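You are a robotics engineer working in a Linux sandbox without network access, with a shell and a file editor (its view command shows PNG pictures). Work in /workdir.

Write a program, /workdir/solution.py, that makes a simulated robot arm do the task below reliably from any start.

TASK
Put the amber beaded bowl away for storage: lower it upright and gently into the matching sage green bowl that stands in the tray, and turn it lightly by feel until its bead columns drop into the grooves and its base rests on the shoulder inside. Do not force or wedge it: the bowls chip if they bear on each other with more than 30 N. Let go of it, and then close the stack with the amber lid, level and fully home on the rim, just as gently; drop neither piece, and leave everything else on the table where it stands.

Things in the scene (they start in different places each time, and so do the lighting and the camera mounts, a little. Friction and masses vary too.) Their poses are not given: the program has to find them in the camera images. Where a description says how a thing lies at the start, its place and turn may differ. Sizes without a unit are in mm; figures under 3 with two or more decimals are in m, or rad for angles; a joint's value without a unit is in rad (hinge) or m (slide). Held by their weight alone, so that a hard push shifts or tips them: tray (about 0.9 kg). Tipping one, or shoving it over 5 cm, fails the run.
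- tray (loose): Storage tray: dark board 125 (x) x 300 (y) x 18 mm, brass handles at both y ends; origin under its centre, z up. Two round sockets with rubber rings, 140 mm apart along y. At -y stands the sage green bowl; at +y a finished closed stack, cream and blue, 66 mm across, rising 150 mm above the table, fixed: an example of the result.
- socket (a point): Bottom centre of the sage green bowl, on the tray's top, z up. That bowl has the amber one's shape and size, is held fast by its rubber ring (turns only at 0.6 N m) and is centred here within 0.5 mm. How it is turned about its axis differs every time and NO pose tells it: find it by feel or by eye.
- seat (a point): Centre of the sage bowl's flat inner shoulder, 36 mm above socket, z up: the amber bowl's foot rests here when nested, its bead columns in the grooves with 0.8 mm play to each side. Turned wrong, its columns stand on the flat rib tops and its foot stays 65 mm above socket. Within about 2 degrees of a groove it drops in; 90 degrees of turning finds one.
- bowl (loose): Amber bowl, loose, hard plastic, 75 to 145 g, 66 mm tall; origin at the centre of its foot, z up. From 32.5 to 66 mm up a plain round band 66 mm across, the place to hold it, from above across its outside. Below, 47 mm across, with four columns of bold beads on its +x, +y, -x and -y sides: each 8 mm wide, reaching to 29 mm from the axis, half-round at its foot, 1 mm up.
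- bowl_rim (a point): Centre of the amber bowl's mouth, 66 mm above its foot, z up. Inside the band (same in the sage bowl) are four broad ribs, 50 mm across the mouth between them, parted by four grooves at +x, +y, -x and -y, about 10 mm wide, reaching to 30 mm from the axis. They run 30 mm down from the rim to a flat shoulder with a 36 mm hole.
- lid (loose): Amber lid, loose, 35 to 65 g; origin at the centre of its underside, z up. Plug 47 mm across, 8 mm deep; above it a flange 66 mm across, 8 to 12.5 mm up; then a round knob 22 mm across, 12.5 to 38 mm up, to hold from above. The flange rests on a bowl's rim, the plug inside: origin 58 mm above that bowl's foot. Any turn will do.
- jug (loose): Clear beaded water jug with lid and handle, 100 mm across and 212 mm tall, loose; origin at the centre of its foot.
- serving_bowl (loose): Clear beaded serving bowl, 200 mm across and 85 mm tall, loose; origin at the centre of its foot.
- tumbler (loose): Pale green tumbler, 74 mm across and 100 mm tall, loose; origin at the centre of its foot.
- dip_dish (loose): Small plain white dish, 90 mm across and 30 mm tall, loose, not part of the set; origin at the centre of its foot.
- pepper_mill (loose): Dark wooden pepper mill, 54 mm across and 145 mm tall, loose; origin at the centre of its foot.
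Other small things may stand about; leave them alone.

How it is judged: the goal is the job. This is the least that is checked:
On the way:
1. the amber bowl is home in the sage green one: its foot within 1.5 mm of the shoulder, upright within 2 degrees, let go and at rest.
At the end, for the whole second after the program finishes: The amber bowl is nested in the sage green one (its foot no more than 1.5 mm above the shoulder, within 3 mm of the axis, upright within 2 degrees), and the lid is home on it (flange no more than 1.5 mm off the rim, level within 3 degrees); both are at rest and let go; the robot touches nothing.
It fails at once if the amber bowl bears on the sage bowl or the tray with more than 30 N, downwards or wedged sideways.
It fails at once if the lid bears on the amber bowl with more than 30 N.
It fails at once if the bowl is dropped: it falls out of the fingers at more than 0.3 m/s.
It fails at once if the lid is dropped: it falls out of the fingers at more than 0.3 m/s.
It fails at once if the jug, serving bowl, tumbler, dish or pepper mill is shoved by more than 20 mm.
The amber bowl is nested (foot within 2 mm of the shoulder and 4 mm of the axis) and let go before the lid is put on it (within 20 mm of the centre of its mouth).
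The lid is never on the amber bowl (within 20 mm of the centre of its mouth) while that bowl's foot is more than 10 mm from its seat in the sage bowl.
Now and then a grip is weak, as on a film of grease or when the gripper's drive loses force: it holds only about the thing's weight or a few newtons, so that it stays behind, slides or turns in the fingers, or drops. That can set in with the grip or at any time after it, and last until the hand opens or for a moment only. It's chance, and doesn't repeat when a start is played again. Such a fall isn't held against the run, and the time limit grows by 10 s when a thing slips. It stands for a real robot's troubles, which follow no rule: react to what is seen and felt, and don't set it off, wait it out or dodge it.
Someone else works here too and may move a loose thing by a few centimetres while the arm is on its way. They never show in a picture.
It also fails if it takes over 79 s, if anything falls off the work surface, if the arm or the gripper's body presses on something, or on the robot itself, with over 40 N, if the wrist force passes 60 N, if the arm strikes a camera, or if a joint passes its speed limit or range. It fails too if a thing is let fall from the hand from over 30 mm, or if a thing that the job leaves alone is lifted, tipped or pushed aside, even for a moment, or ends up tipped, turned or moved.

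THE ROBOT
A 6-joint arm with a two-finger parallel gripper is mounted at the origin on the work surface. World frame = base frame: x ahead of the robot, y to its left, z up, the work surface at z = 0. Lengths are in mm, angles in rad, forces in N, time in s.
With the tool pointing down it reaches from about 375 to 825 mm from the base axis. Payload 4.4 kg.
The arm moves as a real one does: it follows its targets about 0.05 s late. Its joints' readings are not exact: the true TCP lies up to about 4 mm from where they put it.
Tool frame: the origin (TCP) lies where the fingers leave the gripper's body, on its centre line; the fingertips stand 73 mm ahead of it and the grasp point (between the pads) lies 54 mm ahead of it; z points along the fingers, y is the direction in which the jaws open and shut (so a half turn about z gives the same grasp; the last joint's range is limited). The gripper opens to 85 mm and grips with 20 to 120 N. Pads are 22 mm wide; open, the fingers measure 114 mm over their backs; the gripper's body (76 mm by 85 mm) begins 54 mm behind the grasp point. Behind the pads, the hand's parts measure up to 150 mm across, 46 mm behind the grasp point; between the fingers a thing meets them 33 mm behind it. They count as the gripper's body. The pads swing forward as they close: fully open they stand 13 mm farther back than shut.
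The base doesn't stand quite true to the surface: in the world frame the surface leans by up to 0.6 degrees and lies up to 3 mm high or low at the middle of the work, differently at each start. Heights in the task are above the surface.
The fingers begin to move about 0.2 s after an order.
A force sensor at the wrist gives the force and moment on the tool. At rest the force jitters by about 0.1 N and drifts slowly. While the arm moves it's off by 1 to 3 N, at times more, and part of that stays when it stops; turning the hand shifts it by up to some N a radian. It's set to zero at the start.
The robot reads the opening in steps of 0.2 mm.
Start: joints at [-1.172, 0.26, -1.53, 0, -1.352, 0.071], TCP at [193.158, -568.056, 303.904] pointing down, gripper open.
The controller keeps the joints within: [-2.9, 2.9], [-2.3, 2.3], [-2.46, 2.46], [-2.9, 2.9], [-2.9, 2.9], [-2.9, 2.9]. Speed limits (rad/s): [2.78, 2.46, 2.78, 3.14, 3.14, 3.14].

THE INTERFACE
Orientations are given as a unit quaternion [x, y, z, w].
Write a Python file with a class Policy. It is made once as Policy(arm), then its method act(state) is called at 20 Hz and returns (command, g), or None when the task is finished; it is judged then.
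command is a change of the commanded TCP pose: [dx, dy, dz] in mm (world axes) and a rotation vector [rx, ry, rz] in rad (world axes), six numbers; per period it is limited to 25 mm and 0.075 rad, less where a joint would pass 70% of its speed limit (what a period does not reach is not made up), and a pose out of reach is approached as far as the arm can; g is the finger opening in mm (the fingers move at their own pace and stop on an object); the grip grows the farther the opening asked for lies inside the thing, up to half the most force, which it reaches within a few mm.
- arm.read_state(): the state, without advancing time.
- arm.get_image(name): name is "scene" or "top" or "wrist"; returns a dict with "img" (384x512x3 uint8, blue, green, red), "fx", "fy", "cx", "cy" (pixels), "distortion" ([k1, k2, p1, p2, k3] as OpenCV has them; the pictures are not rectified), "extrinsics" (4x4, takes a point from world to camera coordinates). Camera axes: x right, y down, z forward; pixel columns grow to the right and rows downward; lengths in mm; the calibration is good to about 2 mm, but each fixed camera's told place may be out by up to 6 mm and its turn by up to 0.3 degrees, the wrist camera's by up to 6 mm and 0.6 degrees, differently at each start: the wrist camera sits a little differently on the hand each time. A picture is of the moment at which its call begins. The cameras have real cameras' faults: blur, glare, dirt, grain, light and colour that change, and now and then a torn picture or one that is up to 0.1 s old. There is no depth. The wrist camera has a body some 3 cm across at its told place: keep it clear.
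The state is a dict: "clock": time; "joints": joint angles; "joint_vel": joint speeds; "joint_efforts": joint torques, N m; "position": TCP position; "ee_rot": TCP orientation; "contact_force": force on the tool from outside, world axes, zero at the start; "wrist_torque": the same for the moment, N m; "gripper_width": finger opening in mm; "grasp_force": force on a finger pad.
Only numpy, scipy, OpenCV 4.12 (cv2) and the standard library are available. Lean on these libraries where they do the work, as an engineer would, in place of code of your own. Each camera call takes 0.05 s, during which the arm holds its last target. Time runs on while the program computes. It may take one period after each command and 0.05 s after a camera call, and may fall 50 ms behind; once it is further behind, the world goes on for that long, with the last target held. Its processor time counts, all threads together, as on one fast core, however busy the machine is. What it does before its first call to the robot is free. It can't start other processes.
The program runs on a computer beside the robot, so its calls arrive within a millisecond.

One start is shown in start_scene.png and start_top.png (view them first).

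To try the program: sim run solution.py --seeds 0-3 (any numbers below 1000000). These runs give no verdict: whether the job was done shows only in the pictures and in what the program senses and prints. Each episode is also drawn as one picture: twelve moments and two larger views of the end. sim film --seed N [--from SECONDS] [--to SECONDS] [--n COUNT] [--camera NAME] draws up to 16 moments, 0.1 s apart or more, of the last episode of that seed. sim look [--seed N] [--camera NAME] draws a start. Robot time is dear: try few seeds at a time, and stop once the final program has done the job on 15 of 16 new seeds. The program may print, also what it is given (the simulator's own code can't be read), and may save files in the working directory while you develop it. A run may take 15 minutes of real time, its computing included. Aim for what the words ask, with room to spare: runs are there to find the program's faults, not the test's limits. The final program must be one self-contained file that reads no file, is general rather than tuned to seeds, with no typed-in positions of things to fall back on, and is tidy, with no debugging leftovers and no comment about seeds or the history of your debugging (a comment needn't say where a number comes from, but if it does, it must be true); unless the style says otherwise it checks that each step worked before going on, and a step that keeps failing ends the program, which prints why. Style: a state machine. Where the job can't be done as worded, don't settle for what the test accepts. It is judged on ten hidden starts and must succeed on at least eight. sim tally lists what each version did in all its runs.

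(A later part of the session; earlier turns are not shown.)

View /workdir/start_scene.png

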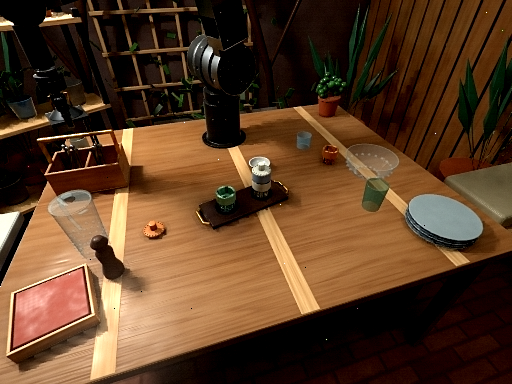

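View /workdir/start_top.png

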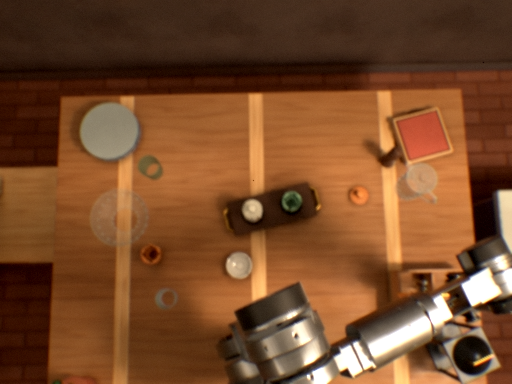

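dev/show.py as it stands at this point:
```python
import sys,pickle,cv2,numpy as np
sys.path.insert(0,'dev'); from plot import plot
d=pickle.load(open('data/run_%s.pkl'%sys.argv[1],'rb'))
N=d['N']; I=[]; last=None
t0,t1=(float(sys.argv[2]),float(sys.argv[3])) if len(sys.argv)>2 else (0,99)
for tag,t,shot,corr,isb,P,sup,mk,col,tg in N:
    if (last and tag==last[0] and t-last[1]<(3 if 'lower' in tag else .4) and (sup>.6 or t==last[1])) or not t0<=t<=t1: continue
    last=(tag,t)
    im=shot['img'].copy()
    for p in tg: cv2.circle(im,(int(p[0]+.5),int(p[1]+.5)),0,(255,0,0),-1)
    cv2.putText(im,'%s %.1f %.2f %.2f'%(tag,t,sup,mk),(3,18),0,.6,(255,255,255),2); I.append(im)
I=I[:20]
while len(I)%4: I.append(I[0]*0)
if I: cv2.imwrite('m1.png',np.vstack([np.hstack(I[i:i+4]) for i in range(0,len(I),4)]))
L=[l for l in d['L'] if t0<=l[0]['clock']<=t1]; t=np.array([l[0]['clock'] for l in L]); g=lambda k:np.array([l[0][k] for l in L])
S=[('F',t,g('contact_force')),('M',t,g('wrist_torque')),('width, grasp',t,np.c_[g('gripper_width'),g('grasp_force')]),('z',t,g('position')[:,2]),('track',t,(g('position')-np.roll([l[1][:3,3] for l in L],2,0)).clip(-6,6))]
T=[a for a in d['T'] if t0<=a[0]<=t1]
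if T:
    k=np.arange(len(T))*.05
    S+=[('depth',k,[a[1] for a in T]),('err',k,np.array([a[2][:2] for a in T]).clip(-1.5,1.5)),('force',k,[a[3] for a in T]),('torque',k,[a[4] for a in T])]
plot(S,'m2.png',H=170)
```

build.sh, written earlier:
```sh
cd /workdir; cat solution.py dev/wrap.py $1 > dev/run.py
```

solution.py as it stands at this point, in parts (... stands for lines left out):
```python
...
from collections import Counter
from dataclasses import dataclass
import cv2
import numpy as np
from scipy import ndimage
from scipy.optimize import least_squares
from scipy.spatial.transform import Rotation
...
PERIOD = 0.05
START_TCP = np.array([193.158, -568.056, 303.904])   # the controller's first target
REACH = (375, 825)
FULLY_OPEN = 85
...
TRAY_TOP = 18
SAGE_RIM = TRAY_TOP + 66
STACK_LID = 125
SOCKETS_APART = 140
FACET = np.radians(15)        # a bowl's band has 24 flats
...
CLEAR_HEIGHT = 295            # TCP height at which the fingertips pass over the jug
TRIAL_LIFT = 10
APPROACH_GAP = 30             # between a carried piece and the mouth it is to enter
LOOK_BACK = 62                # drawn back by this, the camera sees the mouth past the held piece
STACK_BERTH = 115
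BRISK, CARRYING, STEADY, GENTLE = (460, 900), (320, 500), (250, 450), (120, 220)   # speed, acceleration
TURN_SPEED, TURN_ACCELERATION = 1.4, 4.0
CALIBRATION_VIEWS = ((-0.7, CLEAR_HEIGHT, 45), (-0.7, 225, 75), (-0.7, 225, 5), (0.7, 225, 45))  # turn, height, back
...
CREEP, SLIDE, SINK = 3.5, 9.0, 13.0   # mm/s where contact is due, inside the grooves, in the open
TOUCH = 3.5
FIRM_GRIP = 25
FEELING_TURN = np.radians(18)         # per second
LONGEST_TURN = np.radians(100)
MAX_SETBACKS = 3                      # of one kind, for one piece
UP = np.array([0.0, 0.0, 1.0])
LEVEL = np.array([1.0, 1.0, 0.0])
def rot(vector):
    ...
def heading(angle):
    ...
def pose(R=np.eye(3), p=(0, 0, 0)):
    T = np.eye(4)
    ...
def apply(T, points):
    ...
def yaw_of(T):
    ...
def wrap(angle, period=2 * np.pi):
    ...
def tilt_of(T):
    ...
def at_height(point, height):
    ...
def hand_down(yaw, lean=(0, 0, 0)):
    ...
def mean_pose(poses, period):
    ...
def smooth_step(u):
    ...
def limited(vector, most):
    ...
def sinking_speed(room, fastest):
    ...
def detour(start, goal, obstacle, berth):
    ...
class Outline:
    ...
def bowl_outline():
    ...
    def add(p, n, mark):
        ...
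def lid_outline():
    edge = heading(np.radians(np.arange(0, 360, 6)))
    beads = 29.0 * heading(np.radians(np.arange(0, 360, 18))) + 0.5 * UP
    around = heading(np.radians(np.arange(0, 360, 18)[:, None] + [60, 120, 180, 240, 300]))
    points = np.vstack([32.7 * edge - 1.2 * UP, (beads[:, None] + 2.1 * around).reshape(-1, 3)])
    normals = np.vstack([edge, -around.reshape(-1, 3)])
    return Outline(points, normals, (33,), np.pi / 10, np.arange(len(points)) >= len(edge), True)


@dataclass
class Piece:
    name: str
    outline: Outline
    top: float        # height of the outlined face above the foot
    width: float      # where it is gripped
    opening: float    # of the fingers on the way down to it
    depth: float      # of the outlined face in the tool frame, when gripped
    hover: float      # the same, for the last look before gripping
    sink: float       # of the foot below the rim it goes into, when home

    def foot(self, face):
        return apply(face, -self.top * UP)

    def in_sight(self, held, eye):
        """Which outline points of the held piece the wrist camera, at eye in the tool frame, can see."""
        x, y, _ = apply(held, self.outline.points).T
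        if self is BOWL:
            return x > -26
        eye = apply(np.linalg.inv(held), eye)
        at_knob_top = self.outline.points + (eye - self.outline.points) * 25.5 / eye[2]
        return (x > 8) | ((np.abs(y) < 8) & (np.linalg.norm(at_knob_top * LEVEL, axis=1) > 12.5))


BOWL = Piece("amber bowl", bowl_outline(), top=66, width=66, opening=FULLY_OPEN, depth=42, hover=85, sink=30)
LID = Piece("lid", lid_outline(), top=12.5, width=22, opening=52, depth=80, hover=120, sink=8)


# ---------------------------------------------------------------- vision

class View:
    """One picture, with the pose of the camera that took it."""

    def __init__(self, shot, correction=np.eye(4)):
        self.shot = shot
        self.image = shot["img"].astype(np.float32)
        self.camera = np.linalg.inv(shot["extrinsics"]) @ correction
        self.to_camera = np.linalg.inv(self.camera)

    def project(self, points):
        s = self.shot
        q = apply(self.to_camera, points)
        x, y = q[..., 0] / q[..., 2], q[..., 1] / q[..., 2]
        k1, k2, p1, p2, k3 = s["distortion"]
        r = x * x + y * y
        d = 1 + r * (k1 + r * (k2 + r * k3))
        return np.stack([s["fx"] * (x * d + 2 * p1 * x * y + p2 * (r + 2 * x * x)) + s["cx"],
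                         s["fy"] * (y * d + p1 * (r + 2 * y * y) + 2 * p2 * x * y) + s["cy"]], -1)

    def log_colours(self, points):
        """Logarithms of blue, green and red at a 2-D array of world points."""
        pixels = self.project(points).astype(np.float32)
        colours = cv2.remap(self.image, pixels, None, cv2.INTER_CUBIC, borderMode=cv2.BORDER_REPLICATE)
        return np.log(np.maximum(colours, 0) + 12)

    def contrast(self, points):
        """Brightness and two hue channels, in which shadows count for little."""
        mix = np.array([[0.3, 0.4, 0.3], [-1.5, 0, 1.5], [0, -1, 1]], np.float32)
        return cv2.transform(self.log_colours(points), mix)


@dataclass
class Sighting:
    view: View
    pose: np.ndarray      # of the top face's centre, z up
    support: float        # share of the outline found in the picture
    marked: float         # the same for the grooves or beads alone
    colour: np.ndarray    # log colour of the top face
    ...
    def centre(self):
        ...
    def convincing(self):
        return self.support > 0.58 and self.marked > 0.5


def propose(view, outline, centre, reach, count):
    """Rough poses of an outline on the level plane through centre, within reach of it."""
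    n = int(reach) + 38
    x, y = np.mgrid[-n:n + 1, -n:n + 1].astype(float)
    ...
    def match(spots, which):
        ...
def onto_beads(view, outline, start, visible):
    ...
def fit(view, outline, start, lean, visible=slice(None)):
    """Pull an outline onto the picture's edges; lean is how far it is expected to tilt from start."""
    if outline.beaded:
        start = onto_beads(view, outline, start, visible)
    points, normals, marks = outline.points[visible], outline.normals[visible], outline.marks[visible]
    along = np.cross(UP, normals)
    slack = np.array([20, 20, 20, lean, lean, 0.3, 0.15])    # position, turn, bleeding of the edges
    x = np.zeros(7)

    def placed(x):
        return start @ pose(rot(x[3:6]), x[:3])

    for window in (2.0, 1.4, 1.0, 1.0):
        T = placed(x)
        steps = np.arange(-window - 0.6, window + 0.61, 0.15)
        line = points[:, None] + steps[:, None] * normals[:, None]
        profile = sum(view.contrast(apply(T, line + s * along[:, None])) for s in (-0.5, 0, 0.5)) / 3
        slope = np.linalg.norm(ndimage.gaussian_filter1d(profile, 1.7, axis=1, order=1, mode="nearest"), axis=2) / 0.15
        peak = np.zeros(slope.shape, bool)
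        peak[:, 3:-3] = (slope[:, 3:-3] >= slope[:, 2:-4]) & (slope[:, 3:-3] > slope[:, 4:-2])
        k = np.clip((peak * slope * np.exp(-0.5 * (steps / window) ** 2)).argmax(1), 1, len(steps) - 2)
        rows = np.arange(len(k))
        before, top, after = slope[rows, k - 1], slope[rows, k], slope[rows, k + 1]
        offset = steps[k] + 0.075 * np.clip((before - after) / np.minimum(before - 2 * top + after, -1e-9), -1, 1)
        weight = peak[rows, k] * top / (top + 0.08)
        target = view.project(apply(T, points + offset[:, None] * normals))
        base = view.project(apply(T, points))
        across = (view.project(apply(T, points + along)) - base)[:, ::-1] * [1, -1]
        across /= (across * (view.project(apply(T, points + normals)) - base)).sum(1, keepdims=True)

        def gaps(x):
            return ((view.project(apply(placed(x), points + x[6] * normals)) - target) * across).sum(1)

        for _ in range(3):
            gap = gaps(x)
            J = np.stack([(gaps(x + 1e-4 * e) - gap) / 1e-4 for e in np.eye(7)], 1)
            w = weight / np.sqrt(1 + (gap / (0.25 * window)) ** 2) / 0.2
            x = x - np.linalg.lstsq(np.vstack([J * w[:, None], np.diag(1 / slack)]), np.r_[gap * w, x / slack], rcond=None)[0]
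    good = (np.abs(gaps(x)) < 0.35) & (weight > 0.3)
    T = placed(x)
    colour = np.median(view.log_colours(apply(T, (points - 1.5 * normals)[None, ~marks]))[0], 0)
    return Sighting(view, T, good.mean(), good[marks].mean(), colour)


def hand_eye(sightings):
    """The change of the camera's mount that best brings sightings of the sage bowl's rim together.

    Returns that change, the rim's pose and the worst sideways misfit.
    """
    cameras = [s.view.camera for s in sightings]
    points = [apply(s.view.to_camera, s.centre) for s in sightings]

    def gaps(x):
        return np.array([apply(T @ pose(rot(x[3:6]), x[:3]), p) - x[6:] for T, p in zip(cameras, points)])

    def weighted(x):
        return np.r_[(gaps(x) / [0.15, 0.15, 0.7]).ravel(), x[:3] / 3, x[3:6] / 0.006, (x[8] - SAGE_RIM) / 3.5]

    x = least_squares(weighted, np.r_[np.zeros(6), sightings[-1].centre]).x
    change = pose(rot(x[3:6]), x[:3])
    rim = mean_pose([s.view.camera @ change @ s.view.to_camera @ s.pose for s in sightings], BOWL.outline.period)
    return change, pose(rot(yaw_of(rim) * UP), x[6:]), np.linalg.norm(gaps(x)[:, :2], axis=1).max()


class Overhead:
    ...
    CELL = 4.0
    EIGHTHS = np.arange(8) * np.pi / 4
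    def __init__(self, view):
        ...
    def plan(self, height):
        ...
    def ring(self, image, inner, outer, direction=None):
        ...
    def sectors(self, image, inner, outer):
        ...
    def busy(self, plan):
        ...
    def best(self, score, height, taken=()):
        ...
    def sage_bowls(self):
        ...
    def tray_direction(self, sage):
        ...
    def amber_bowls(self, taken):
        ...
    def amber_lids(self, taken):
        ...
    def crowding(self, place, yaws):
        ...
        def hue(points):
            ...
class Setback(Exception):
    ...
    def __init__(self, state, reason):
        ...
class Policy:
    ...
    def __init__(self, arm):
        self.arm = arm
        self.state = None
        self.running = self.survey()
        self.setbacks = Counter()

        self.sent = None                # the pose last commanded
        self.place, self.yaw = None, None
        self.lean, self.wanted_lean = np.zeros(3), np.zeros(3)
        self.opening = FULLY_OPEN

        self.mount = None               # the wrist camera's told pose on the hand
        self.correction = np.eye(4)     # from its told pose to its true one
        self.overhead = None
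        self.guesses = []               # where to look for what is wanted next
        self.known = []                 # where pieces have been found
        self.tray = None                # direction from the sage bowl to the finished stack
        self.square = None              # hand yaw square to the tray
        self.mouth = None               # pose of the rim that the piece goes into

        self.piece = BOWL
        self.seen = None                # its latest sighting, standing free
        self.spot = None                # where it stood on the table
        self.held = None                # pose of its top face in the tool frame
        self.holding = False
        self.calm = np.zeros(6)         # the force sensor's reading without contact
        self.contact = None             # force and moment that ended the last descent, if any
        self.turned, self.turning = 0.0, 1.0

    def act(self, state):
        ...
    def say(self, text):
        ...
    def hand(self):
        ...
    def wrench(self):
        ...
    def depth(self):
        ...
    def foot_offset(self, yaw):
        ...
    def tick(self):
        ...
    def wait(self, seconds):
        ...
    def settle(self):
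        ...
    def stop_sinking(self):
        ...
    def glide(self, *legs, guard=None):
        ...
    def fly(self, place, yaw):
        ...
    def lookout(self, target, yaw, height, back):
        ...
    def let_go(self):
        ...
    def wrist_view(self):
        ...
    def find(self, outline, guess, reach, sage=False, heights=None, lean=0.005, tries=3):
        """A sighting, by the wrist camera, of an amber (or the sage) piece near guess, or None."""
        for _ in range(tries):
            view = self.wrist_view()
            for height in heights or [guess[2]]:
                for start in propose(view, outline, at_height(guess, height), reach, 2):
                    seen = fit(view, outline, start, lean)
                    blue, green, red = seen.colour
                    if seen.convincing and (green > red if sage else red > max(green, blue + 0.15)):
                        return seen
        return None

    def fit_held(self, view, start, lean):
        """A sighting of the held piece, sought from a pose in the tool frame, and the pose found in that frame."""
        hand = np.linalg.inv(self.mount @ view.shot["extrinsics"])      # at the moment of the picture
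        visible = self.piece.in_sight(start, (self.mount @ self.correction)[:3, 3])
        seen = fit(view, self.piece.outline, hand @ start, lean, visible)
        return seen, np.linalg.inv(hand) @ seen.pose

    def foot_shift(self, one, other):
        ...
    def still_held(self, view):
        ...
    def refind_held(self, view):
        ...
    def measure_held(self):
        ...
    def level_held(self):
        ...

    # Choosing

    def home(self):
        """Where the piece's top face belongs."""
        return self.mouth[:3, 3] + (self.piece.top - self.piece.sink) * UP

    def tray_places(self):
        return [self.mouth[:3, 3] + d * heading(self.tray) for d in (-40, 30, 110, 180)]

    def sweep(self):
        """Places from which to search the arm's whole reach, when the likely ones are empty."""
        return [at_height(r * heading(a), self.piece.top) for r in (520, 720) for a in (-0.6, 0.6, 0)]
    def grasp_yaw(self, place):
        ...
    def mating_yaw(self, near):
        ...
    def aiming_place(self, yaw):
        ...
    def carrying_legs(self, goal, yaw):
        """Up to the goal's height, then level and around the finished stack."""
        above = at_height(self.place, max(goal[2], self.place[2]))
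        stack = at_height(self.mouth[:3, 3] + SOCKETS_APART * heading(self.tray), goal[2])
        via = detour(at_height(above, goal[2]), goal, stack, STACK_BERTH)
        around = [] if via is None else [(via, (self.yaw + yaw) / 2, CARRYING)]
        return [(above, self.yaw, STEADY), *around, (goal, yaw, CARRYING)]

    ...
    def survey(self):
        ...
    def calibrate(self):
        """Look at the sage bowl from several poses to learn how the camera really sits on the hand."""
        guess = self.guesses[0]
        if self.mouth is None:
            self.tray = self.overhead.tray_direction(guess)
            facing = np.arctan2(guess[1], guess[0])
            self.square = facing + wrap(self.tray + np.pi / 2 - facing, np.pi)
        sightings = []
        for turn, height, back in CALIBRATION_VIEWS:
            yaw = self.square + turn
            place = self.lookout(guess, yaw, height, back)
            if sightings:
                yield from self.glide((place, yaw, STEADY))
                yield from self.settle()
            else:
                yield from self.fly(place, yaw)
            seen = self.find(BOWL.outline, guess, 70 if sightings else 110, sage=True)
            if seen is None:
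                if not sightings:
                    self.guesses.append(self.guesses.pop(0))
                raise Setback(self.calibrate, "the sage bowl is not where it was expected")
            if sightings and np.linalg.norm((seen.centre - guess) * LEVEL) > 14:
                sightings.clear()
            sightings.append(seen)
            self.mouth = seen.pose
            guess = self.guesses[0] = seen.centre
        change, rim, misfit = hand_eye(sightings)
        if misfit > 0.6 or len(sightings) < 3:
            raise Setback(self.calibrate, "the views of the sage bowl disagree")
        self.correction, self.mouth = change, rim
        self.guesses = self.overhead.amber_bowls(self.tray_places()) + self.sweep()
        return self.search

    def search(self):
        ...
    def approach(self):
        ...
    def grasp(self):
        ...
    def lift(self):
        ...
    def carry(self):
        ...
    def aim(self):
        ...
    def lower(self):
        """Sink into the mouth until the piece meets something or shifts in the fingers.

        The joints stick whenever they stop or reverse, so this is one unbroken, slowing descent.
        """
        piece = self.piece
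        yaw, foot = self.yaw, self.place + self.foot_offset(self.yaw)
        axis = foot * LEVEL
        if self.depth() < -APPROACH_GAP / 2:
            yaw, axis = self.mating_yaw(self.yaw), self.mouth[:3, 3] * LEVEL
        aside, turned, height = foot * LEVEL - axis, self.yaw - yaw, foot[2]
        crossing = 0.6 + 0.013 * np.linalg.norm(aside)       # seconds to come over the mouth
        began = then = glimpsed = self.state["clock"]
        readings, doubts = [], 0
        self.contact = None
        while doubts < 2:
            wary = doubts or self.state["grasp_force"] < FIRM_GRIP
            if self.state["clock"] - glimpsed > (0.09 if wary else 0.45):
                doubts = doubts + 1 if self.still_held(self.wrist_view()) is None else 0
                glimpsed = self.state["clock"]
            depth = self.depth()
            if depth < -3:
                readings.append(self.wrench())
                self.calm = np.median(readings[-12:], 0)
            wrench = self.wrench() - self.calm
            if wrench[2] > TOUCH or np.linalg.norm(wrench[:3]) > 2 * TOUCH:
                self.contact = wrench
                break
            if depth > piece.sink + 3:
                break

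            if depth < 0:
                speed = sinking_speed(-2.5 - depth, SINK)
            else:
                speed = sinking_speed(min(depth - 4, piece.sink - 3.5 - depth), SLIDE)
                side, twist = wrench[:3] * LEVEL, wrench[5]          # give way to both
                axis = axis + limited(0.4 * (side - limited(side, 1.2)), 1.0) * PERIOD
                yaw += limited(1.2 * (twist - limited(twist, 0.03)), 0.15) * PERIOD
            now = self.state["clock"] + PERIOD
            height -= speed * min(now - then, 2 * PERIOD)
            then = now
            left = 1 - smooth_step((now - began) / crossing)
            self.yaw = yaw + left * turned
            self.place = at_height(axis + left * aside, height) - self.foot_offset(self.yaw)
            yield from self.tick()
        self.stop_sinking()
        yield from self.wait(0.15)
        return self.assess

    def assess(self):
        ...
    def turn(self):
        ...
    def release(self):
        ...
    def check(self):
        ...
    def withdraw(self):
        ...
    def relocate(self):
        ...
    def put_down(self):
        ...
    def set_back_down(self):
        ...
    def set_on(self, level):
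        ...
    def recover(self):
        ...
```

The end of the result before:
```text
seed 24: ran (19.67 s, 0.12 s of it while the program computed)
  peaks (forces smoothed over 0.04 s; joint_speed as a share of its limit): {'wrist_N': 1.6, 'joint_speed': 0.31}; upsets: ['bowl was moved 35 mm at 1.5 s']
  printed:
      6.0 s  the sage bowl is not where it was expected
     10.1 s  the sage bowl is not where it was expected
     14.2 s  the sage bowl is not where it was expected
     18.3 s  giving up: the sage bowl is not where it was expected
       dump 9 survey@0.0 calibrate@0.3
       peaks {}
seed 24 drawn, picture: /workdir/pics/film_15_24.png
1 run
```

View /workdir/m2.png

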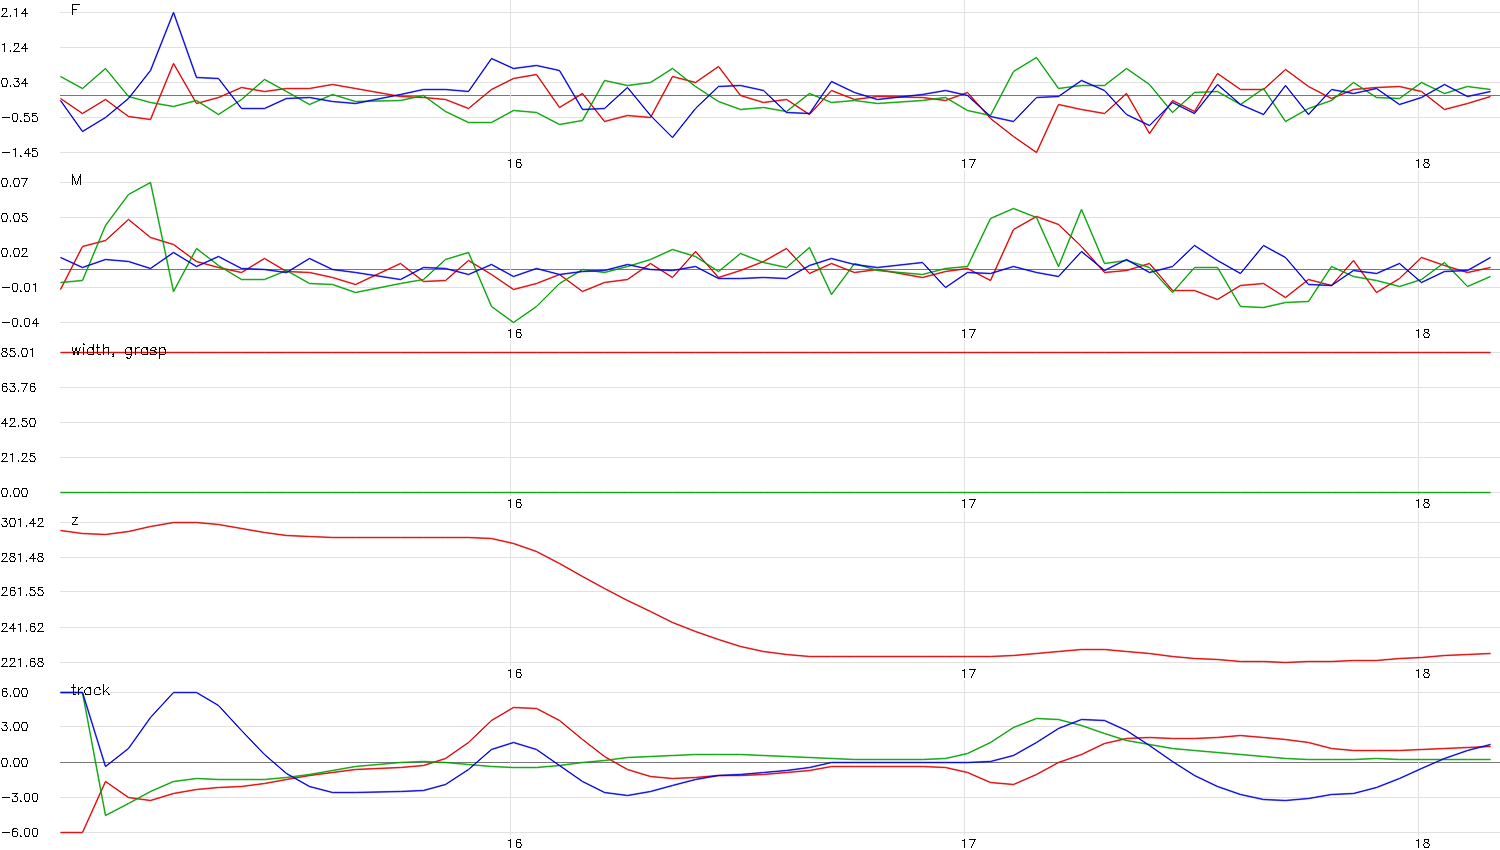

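```bash
cd /workdir; python3 dev/show.py 9 0 7; python3 -c "
import pickle,numpy as np
np.set_printoptions(precision=2,suppress=True,linewidth=150)
d=pickle.load(open('data/run_9.pkl','rb'))
for tag,t,shot,corr,isb,P,sup,mk,col,tg in d['N'][:10]: print(tag,round(t,1),P[:3,3],'%.2f %.2f'%(sup,mk),col)
d=pickle.load(open('data/run_5.pkl','rb'))
for tag,t,shot,corr,isb,P,sup,mk,col,tg in d['N']: 
  if 'held' not in tag: print(tag,round(t,1),P[:3,3],'%.2f %.2f'%(sup,mk),col)
"
```

View /workdir/m1.png

```text
calibrate 3.4 [ 698.73 -126.28   84.24] 0.89 0.89 [5.56 5.59 5.57]
calibrate 4.6 [ 698.31 -126.02   83.23] 0.83 0.82 [5.56 5.59 5.57]
calibrate 5.9 [ 698.06 -126.42   82.05] 0.90 0.98 [5.59 5.59 5.59]
calibrate 5.9 [ 705.53 -136.65   91.34] 0.26 0.20 [4.78 4.97 4.98]
calibrate 6.0 [ 698.06 -126.41   82.01] 0.89 0.95 [5.59 5.59 5.59]
calibrate 6.0 [ 705.54 -136.38   90.45] 0.27 0.27 [4.75 4.94 5.  ]
calibrate 6.0 [ 698.04 -126.42   82.06] 0.89 0.98 [5.59 5.59 5.59]
calibrate 6.0 [ 705.46 -136.29   90.26] 0.26 0.27 [4.77 4.97 5.04]
calibrate 7.5 [ 698.66 -126.51   83.9 ] 0.86 0.84 [5.56 5.59 5.58]
calibrate 8.7 [ 698.34 -126.03   83.21] 0.86 0.84 [5.55 5.59 5.56]
calibrate 3.8 [689.26 -29.64  88.43] 0.84 0.93 [5.53 5.59 5.57]
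calibrate 4.9 [688.84 -29.58  87.92] 0.92 1.00 [5.54 5.59 5.57]
calibrate 6.0 [688.45 -29.95  87.25] 0.92 0.86 [5.58 5.59 5.59]
calibrate 8.1 [688.31 -34.54  87.18] 0.77 0.84 [5.54 5.59 5.57]
search 10.3 [ 529.12 -156.8    67.4 ] 0.80 0.98 [4.98 5.42 5.59]
approach 11.8 [ 529.25 -156.74   66.98] 0.87 0.93 [5.07 5.48 5.59]
aim 17.0 [691.53 -32.28  85.94] 0.79 0.84 [5.58 5.59 5.59]
aim 17.0 [691.54 -32.28  85.95] 0.80 0.89 [5.58 5.59 5.59]
check 26.7 [691.31 -32.85 121.75] 0.87 0.84 [5.27 5.57 5.59]
search 29.2 [456.32 242.85  18.37] 0.91 0.87 [4.79 5.29 5.59]
approach 30.8 [456.67 243.18  16.86] 0.85 0.93 [4.98 5.4  5.59]
set_back_down 36.8 [456.55 242.76  16.92] 0.87 0.92 [4.98 5.39 5.59]
approach 37.2 [456.51 242.75  16.87] 0.88 0.94 [4.99 5.39 5.59]
aim 43.4 [691.26 -33.11 122.52] 0.86 0.95 [5.04 5.47 5.59]
aim 43.4 [691.27 -33.12 122.57] 0.88 0.95 [5.04 5.47 5.59]
check 50.4 [691.1  -32.96 126.73] 0.86 0.94 [5.08 5.49 5.59]
```

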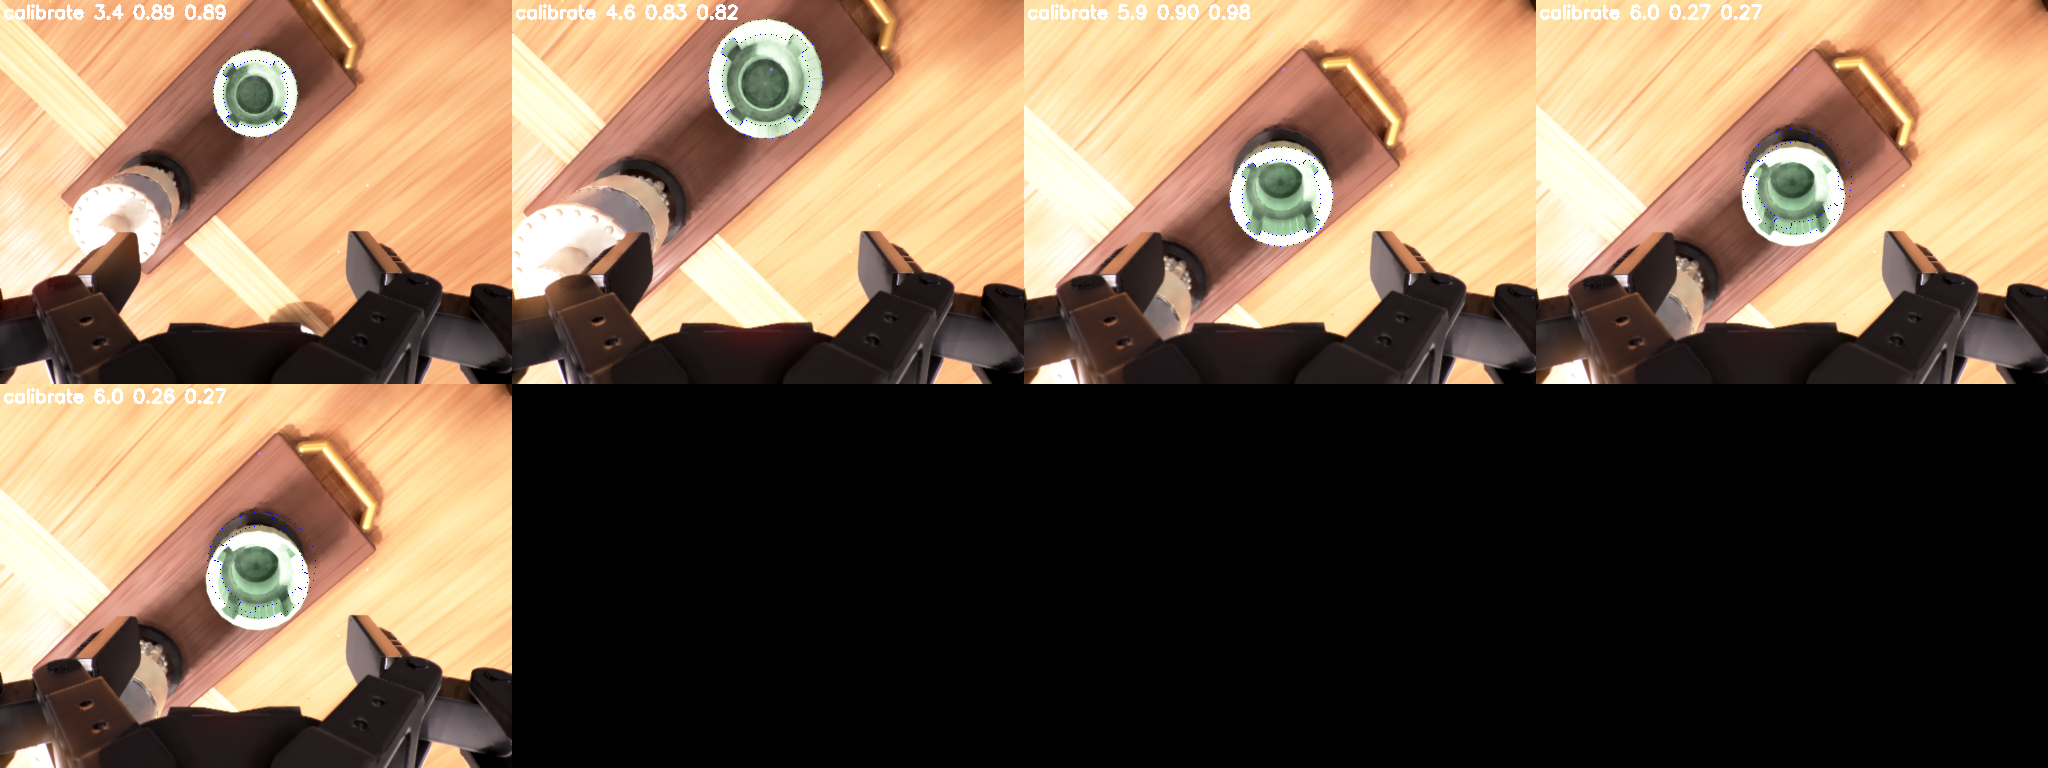

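```bash
cd /workdir; cat > dev/t8.py <<'E'
import sys,pickle; sys.path.insert(0,'.')
from solution import *
np.set_printoptions(precision=2,suppress=True,linewidth=170)
A=[];b=[]
for k in range(2,10):
    d=pickle.load(open('data/run_%s.pkl'%k,'rb'))
    st,w=d['shots'][0][1:]; mount=np.linalg.inv(pose(Rotation.from_quat(st['ee_rot']).as_matrix(),st['position']))@np.linalg.inv(w['extrinsics'])
    C=mount@d['N'][-1][3]; im=np.mean([n[2]['img'] for n in d['N'][:4]],0).mean(2)
    col=im[300:,235:275].mean(1); r=300.5+np.diff(col).argmin()
    y=(r-w['cy'])/w['fy']; y/=1-.0368*y*y+.055*y**4; ray=C[:3,:3]@[0,y,1]; sl=ray[0]/ray[2]
    print(k,mount[:3,3],C[:3,3],np.degrees(np.arcsin(C[0,2])).round(1),r,'x at rim plane',(C[0,3]+sl*(42-C[2,3])).round(1))
    if k<9: A.append([1,-sl]); b.append(C[0,3]-sl*C[2,3])
x=np.linalg.lstsq(np.array(A),b,rcond=None)[0]; print(x,np.array(A)@x-b)
E
python3 dev/t8.py
```

```text
2 [ 66.06   0.72 -69.21] [ 65.19   1.01 -70.04] -15.1 330.5 x at rim plane -18.9
3 [ 66.06   0.73 -69.21] [ 62.74  -0.88 -70.14] -15.4 326.5 x at rim plane -20.4
4 [ 66.06   0.73 -69.2 ] [ 66.26   0.52 -68.75] -15.2 355.5 x at rim plane -28.1
5 [ 66.06   0.73 -69.19] [ 69.93  -1.65 -67.66] -15.2 365.5 x at rim plane -28.1
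6 [ 66.05   0.74 -69.21] [ 70.19  -0.44 -66.16] -15.3 373.5 x at rim plane -30.5
7 [ 66.06   0.73 -69.21] [ 70.03   0.62 -66.86] -15.4 368.5 x at rim plane -29.2
8 [ 66.05   0.73 -69.21] [ 65.12   3.27 -68.58] -15.8 334.5 x at rim plane -21.6
9 [ 66.06   0.74 -69.21] [ 66.06   0.74 -69.21] -15.1 323.5 x at rim plane -14.3
[ 24.07 -16.88] [-1.2   0.82  2.   -0.48 -0.25 -0.41 -0.49]
```

```bash
cd /workdir; python3 - <<'E'
s=open('solution.py').read()
def rep(a,b):
    global s
    assert s.count(a)==1,(s.count(a),a); s=s.replace(a,b)
def between(a,b,new):
    global s
    i=s.index(a); j=s.index(b,i); s=s[:i]+new+s[j:]
between("    def in_sight(","BOWL = Piece(",'''
''')
rep('''LID = Piece("lid", lid_outline(), top=12.5, width=22, opening=52, depth=80, hover=120, sink=8)
''','''LID = Piece("lid", lid_outline(), top=12.5, width=22, opening=52, depth=80, hover=120, sink=8)


def lid_in_sight(held, eye):
    """Which outline points of the held lid a camera at eye (tool frame) sees past the fingers and the knob."""
    points = LID.outline.points
    x, y, _ = apply(held, points).T
    eye = apply(np.linalg.inv(held), eye)
    at_knob_top = points + (eye - points) * 25.5 / eye[2]
    return (x > 8) | ((np.abs(y) < 8) & (np.linalg.norm(at_knob_top * LEVEL, axis=1) > 12.5))
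''')
rep('''        visible = self.piece.in_sight(start, (self.mount @ self.correction)[:3, 3])
''','''        visible = view.project(apply(hand @ start, self.piece.outline.points))[:, 1] < self.palm_row - 5
        if self.piece is LID:
            visible &= lid_in_sight(start, (self.mount @ self.correction)[:3, 3])
''')
rep('''def hand_eye(''','''def palm_row(views):
    """The picture row below which the gripper's body hides the scene, from views of different things."""
    first = 295
    brightest = np.max([view.image[first:, 225:285].mean(2) for view in views], 0)
    return first + np.diff(np.median(brightest, 1)).argmin()


def hand_eye(''')
rep('''        self.correction, self.mouth = change, rim
''','''        self.correction, self.mouth = change, rim
        self.palm_row = palm_row([seen.view for seen in sightings])
''')
rep('''        self.overhead = None
''','''        self.palm_row = None
        self.overhead = None
''')
rep("    colour: np.ndarray    # log colour of the top face","    colour: np.ndarray    # mean log colour inside the outline")
rep("colour = np.median(view.log_colours(apply(T, (points - 1.5 * normals)[None, ~marks]))[0], 0)","colour = view.log_colours(apply(T, np.array([0.3, 0.55, 0.8])[:, None, None] * points)).mean((0, 1))")
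rep('''        return self.support > 0.58 and self.marked > 0.5
''','''        return self.support > 0.58 and self.marked > 0.5

    @property
    def amber(self):
        blue, green, red = self.colour
        return (red - green) + (red - blue) > 0.15
''')
rep('''                    blue, green, red = seen.colour
                    if seen.convincing and (green > red if sage else red > max(green, blue + 0.15)):
''','''                    on_stack = outline is LID.outline and np.linalg.norm((seen.centre - self.stack()) * LEVEL) < 40
                    if seen.convincing and seen.amber != sage and not on_stack:
''')
rep('''    def tray_places(self):''','''    def stack(self):
        return self.mouth[:3, 3] + SOCKETS_APART * heading(self.tray)

    def tray_places(self):''')
rep('''        stack = at_height(self.mouth[:3, 3] + SOCKETS_APART * heading(self.tray), goal[2])
        via = detour(at_height(above, goal[2]), goal, stack, STACK_BERTH)''','''        via = detour(at_height(above, goal[2]), goal, at_height(self.stack(), goal[2]), STACK_BERTH)''')
open('solution.py','w').write(s)
E
cat > dev/t9.py <<'E'
import sys,pickle; sys.path.insert(0,'.')
from solution import *
np.set_printoptions(precision=2,suppress=True,linewidth=170)
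for k in range(2,10):
    d=pickle.load(open('data/run_%s.pkl'%k,'rb')); out=[]; last=None
    for tag,t,shot,corr,isb,P,sup,mk,col,tg in d['N']:
        if 'held' in tag or sup<.7 or (tag==last and tag!='calibrate') or len(out)>12: continue
        last=tag
        b,g,r=fit(View(shot,corr),(BOWL if isb else LID).outline,P,.005).colour; out.append('%s%s %.2f'%(tag[:3],'B' if isb else 'L',2*r-g-b))
    print(k,palm_row([View(n[2]) for n in d['N'][:4]]),out)
E
python3 dev/t9.py;  sh dev/build.sh dev/i1.py; sim run dev/run.py --seeds 24; python3 dev/show.py 10 15 70
```

View /workdir/m2.png

```text
2 328 ['calB -0.33', 'calB -0.32', 'calB -0.36', 'calB -0.35', 'seaB 1.59', 'appB 1.81', 'aimB -0.31', 'cheB 1.83', 'seaL 1.23', 'appL 1.25', 'aimB 1.42', 'cheL 1.14']
3 324 ['calB -0.13', 'calB -0.11', 'calB -0.15', 'calB -0.15', 'seaB 1.77', 'appB 2.13', 'aimB -0.11', 'cheB 2.04', 'seaL 1.48', 'appL 1.57', 'aimB 1.78', 'cheL 1.43']
4 360 ['calB -0.32', 'calB -0.28', 'calB -0.32', 'calB -0.33', 'seaB 1.64', 'appB 1.80', 'aimB -0.29', 'cheB 1.67', 'seaL 1.32', 'appL 1.39', 'aimB 1.64', 'recL 1.27', 'cheL 1.32']
5 363 ['calB -0.12', 'calB -0.10', 'calB -0.14', 'calB -0.13', 'seaB 1.42', 'appB 1.55', 'aimB -0.10', 'cheB 1.39', 'seaL 0.91', 'appL 0.81', 'setL 0.82', 'appL 0.82', 'aimB 1.29']
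6 372 ['calB -0.17', 'calB -0.17', 'calB -0.22', 'calB -0.16', 'seaB 1.16', 'appB 1.25', 'aimB -0.18', 'cheB 1.04', 'seaL 1.25', 'appL 0.70', 'aimB 1.00', 'cheL 0.99']
7 367 ['calB -0.38', 'calB -0.35', 'calB -0.44', 'calB -0.41', 'seaB 1.47', 'appB 1.64', 'setB 1.57', 'appB 1.67', 'setB 1.57', 'appB 1.54', 'aimB -0.37', 'cheB 1.49', 'seaL 1.23']
8 332 ['calB -0.07', 'calB -0.07', 'calB -0.11', 'calB -0.09', 'seaB 1.00', 'appB 1.11', 'aimB -0.06', 'cheB 0.99', 'seaL 1.17', 'setL 0.50', 'aimB 0.92', 'cheL 1.27']
9 324 ['calB -0.14', 'calB -0.13', 'calB -0.19', 'calB -0.19', 'calB -0.19', 'calB -0.18', 'calB -0.13', 'calB -0.19', 'calB -0.19', 'calB -0.19', 'calB -0.18', 'calB -0.13', 'calB -0.19']
seed 24: ran (56.49 s, 0.69 s of it while the program computed)
  peaks (forces smoothed over 0.04 s; joint_speed as a share of its limit): {'wrist_N': 10.18, 'joint_speed': 0.46}; upsets: ['bowl was moved 35 mm at 1.5 s']
  printed:
       cal [4.38 3.42 0.52] [-0.37  0.07  0.33] [ 691.41 -126.58   83.43] misfit 0.06
       15.2 lift held [ 0.89 -0.01 41.35] tilt [-0.53  0.21] moved 0.99 sup 0.70 0.63
       18.6 aim held [ 0.8   0.   41.58] tilt [0.12 0.13] moved 0.89 sup 0.79 0.86
       22.6 assess held [ 0.75  0.05 41.51] tilt [0.34 0.04] moved 0.34 sup 0.86 0.93 depth 1.97 [ 0.3  -0.55  5.67 -0.07 -0.03 -0.  ]
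     22.6 s  the columns stand on the ribs: turning by feel
       24.4 assess held [ 0.74  0.04 41.56] tilt [ 0.51 -0.12] moved 0.28 sup 0.83 0.93 depth 3.93 [ 0.4  -0.8   5.02 -0.14 -0.09  0.08]
       29.2 assess held [ 0.76  0.05 41.55] tilt [ 0.82 -0.05] moved 0.34 sup 0.84 0.89 depth 30.58 [ 0.1  -1.1   4.1  -0.17 -0.03  0.01]
     30.6 s  the amber bowl is home
       38.5 lift held [ 0.07  0.02 80.88] tilt [ 0.34 -0.17] moved 0.61 sup 0.90 0.92
       41.8 aim held [ 0.08  0.1  81.21] tilt [-0.21  0.26] moved 0.35 sup 0.77 0.84
       45.7 assess held [ 0.08  0.   80.66] tilt [-0.25  0.52] moved 0.57 sup 0.86 0.85 depth 0.47 [-0.01  0.55  8.43  0.33  0.11 -0.  ]
     45.8 s  the lid is blocked short of its seat
       48.0 aim held [ 0.08  0.05 81.17] tilt [-0.41  0.64] moved 0.51 sup 0.78 0.85
       53.8 assess held [ 0.06 -0.11 80.95] tilt [-0.56  0.71] moved 0.28 sup 0.90 0.91 depth 8.40 [-0.18  1.29  6.96  0.4   0.01  0.01]
     55.1 s  the lid is home
       dump 10 survey@0.0 calibrate@0.3 search@8.0 approach@10.5 grasp@12.5 lift@14.3 carry@15.1 aim@18.5 lower@18.7 assess@22.5 turn@22.6 lower@23.6 assess@24.3 turn@24.5 lower@24.7 assess@29.1 release@29.3 check@30.5 search@30.6 approach@33.6 grasp@35.3 lift@37.5 carry@38.4 aim@41.7 lower@42.0 assess@45.6 withdraw@45.8 carry@46.7 aim@47.9 lower@48.1 assess@53.7 release@53.8 check@55.0
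       peaks {'lower': 10.4, 'assess': 10.0, 'turn': 6.1, 'release': 7.5, 'withdraw': 10.2}
       inside amber bowl max err [1.03 0.35] max side M 0.44
       inside lid max err [0.29 0.31] max side M 0.42
seed 24 drawn, picture: /workdir/pics/film_16_24.png
1 run
```

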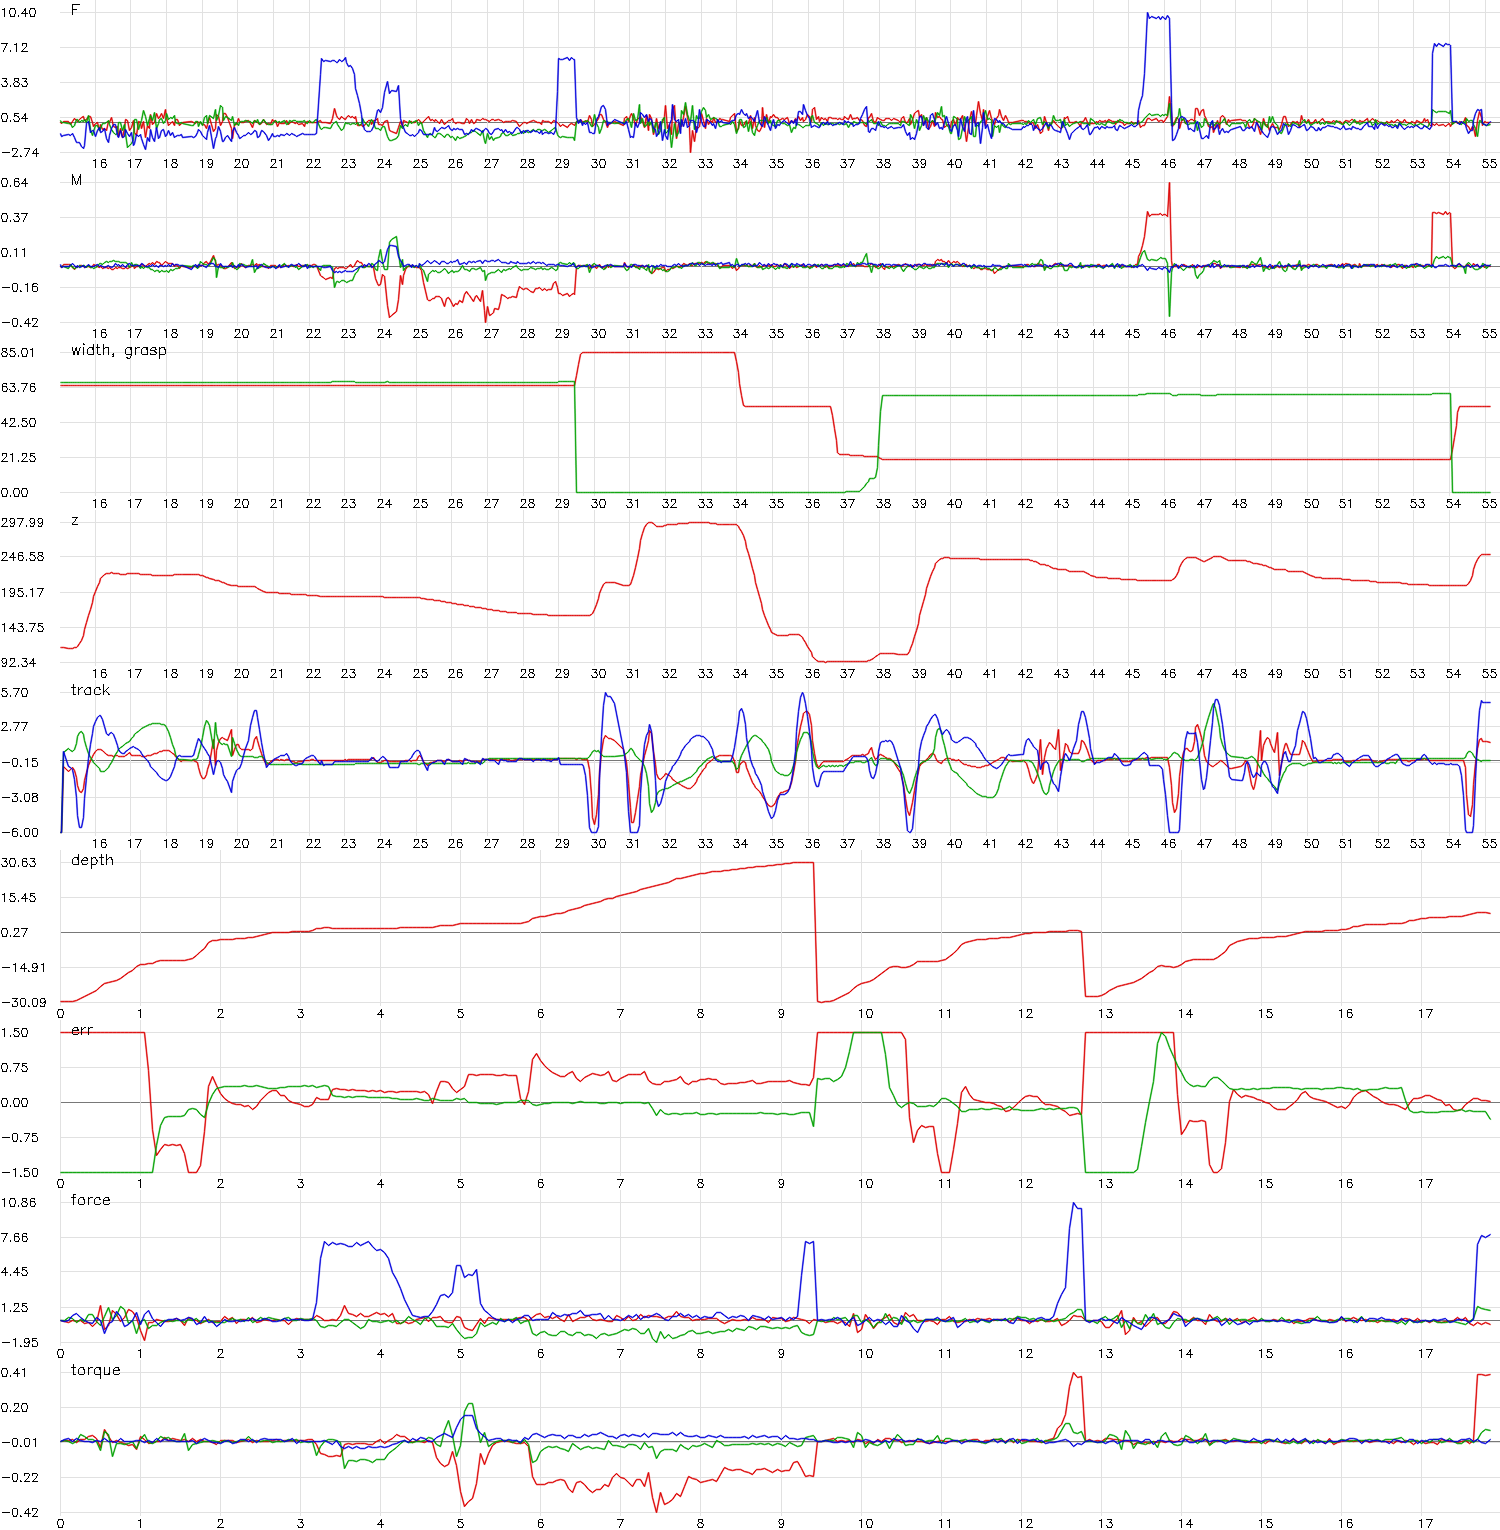

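```bash
cd /workdir; python3 - <<'E'
s=open('solution.py').read()
def rep(a,b):
    global s
    assert s.count(a)==1,(s.count(a),a); s=s.replace(a,b)
rep("(red - blue) > 0.15","(red - blue) > 0.22")
rep('''            if depth < 0:
                speed = sinking_speed(-2.5 - depth, SINK)
            else:
                speed = sinking_speed(min(depth - 4, piece.sink - 3.5 - depth), SLIDE)
''','''            ordered = self.mouth[2, 3] - height        # the depth that a stuck arm will catch up to
            if depth < 0:
                speed = sinking_speed(-2 - ordered, SINK)
            else:
                speed = sinking_speed(min(depth - 4, piece.sink - 3 - ordered), SLIDE)
''')
open('solution.py','w').write(s)
E
cat > dev/i2.py <<'E'
_B2=Policy
class Policy(_B2):
    n=0
    def lift(s):
        r=yield from super().lift()
        if s.n==0: s.n=1; s.mouth=pose(s.mouth[:3,:3],s.mouth[:3,3]+[32,15,0])
        return r
    def aim(s):
        r=yield from super().aim()
        if s.n==1: s.n=2; s.mouth=pose(rot(.6*UP)@s.mouth[:3,:3],s.mouth[:3,3])
        return r
    def turn(s):
        s.mouth=pose(rot(-.6*UP)@s.mouth[:3,:3],s.mouth[:3,3])
        yield from s.let_go(); return s.recover
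E
cat > dev/i3.py <<'E'
_B2=Policy
class Policy(_B2):
    n=0
    def aim(s):
        if s.piece is LID and s.n==0: s.n=1; raise Setback(s.put_down,'injected')
        return (yield from super().aim())
E
sh dev/build.sh dev/i2.py; sim run dev/run.py --seeds 31; sh dev/build.sh dev/i3.py; sim run dev/run.py --seeds 34
```

```text
seed 31: ran (65.58 s, 1.27 s of it while the program computed)
  peaks (forces smoothed over 0.04 s; joint_speed as a share of its limit): {'wrist_N': 6.36, 'joint_speed': 0.46}; upsets: ['bowl was moved 18 mm at 9.5 s']
  printed:
       cal [-3.7   2.01  1.57] [-0.19 -0.42 -0.23] [ 627.48 -251.67   85.35] misfit 0.04
       14.7 lift held [ 0.29  0.04 41.38] tilt [-0.33  0.59] moved 0.53 sup 0.75 0.88
       18.8 aim held [ 0.27  0.04 41.51] tilt [-0.27  0.78] moved 0.27 sup 0.79 0.91
     18.9 s  the tray has been moved
       20.1 aim held [ 0.31  0.03 41.49] tilt [-0.17  0.82] moved 0.1 sup 0.74 0.82
       24.3 assess held [ 0.37  0.1  41.19] tilt [-0.53  1.07] moved 0.6 sup 0.83 0.91 depth 2.04 [-0.35  0.56  4.43  0.06  0.1  -0.01]
     29.0 s  the amber bowl is not to be seen in its place
       35.4 lift held [ 0.15 -0.13 42.2 ] tilt [-1.67 -0.02] moved 1.91 sup 0.77 0.76
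       37.3 aim held [ 0.25 -0.08 42.34] tilt [-1.91 -0.04] moved 0.4 sup 0.69 0.65
       41.7 assess held [ 0.24 -0.05 42.3 ] tilt [-1.83  0.16] moved 0.23 sup 0.65 0.57 depth 2.69 [-0.53  1.03  5.55  0.19  0.15  0.01]
     46.6 s  the amber bowl is home
       54.0 lift held [ 0.01 -0.23 81.3 ] tilt [0.5  0.03] moved 1.1 sup 0.86 0.78
       56.8 aim held [-0.25 -0.14 81.56] tilt [0.48 0.1 ] moved 0.38 sup 0.86 0.81
       62.9 assess held [-0.28 -0.15 81.52] tilt [0.04 0.06] moved 0.08 sup 0.83 0.88 depth 8.93 [-0.22  0.3   3.64  0.08  0.02  0.01]
     64.3 s  the lid is home
       dump 11 survey@0.0 calibrate@0.3 search@7.2 approach@10.3 grasp@11.9 lift@13.7 carry@14.6 aim@20.0 lower@20.2 assess@24.2 turn@24.4 recover@25.6 check@28.8 recover@29.0 approach@30.9 grasp@32.5 lift@34.4 carry@35.2 aim@37.2 lower@37.4 assess@41.6 turn@41.7 recover@43.3 check@46.5 search@46.6 approach@49.1 grasp@50.8 lift@53.0 carry@53.9 aim@56.7 lower@57.0 assess@62.8 release@63.0 check@64.2
       peaks {'lift': 6.0, 'lower': 6.4, 'assess': 6.4, 'release': 6.5}
       inside amber bowl max err [4.53 1.79] max side M 0.25
       inside lid max err [0.14 0.38] max side M 0.03
seed 31 drawn, picture: /workdir/pics/film_17_31.png
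1 run
seed 34: ran (63.73 s, 0.68 s of it while the program computed)
  peaks (forces smoothed over 0.04 s; joint_speed as a share of its limit): {'wrist_N': 8.94, 'joint_speed': 0.46}
  printed:
       cal [ 3.3  -4.02 -1.68] [-0.22 -0.43  0.15] [563.57  18.14  83.31] misfit 0.17
       15.0 lift held [ 0.61 -0.07 41.26] tilt [0.03 0.22] moved 0.45 sup 0.80 0.93
       18.6 aim held [ 0.66 -0.1  41.36] tilt [-0.5   0.15] moved 0.67 sup 0.93 0.98
       27.5 assess held [ 0.79 -0.1  41.2 ] tilt [-0.33  0.09] moved 0.19 sup 0.91 0.95 depth 31.11 [ 0.19 -1.33  6.81 -0.21  0.02  0.01]
     29.2 s  the amber bowl is home
       36.2 lift held [-0.37 -0.03 81.47] tilt [0.27 0.12] moved 1.17 sup 0.88 0.98
     38.6 s  injected
       41.2 put_down held [-0.42 -0.01 81.51] tilt [0.34 0.13] moved 0.09 sup 0.86 1.00
       52.5 lift held [-0.01 -0.03 81.19] tilt [0.14 0.07] moved 1.01 sup 0.92 1.00
       54.9 aim held [-0.14 -0.03 81.25] tilt [0.39 0.17] moved 0.2 sup 0.84 0.95
       61.0 assess held [-0.13 -0.02 81.02] tilt [0.5  0.24] moved 0.23 sup 0.88 0.98 depth 8.58 [-0.78  0.01  8.24  0.08  0.19  0.01]
     62.4 s  the lid is home
       dump 12 survey@0.0 calibrate@0.3 search@8.1 approach@10.5 grasp@12.2 lift@14.1 carry@14.9 aim@18.5 lower@18.7 assess@27.4 release@27.6 check@29.1 search@29.2 approach@31.4 grasp@33.1 lift@35.3 carry@36.1 put_down@38.6 recover@45.4 approach@47.6 grasp@49.3 lift@51.5 carry@52.4 aim@54.8 lower@55.1 assess@60.9 release@61.1 check@62.3
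       peaks {'lift': 8.2, 'lower': 9.1, 'assess': 9.1, 'release': 9.1}
       inside amber bowl max err [0.16 0.52] max side M 0.05
       inside lid max err [0.06 0.14] max side M 0.02
seed 34 drawn, picture: /workdir/pics/film_18_34.png
1 run
```

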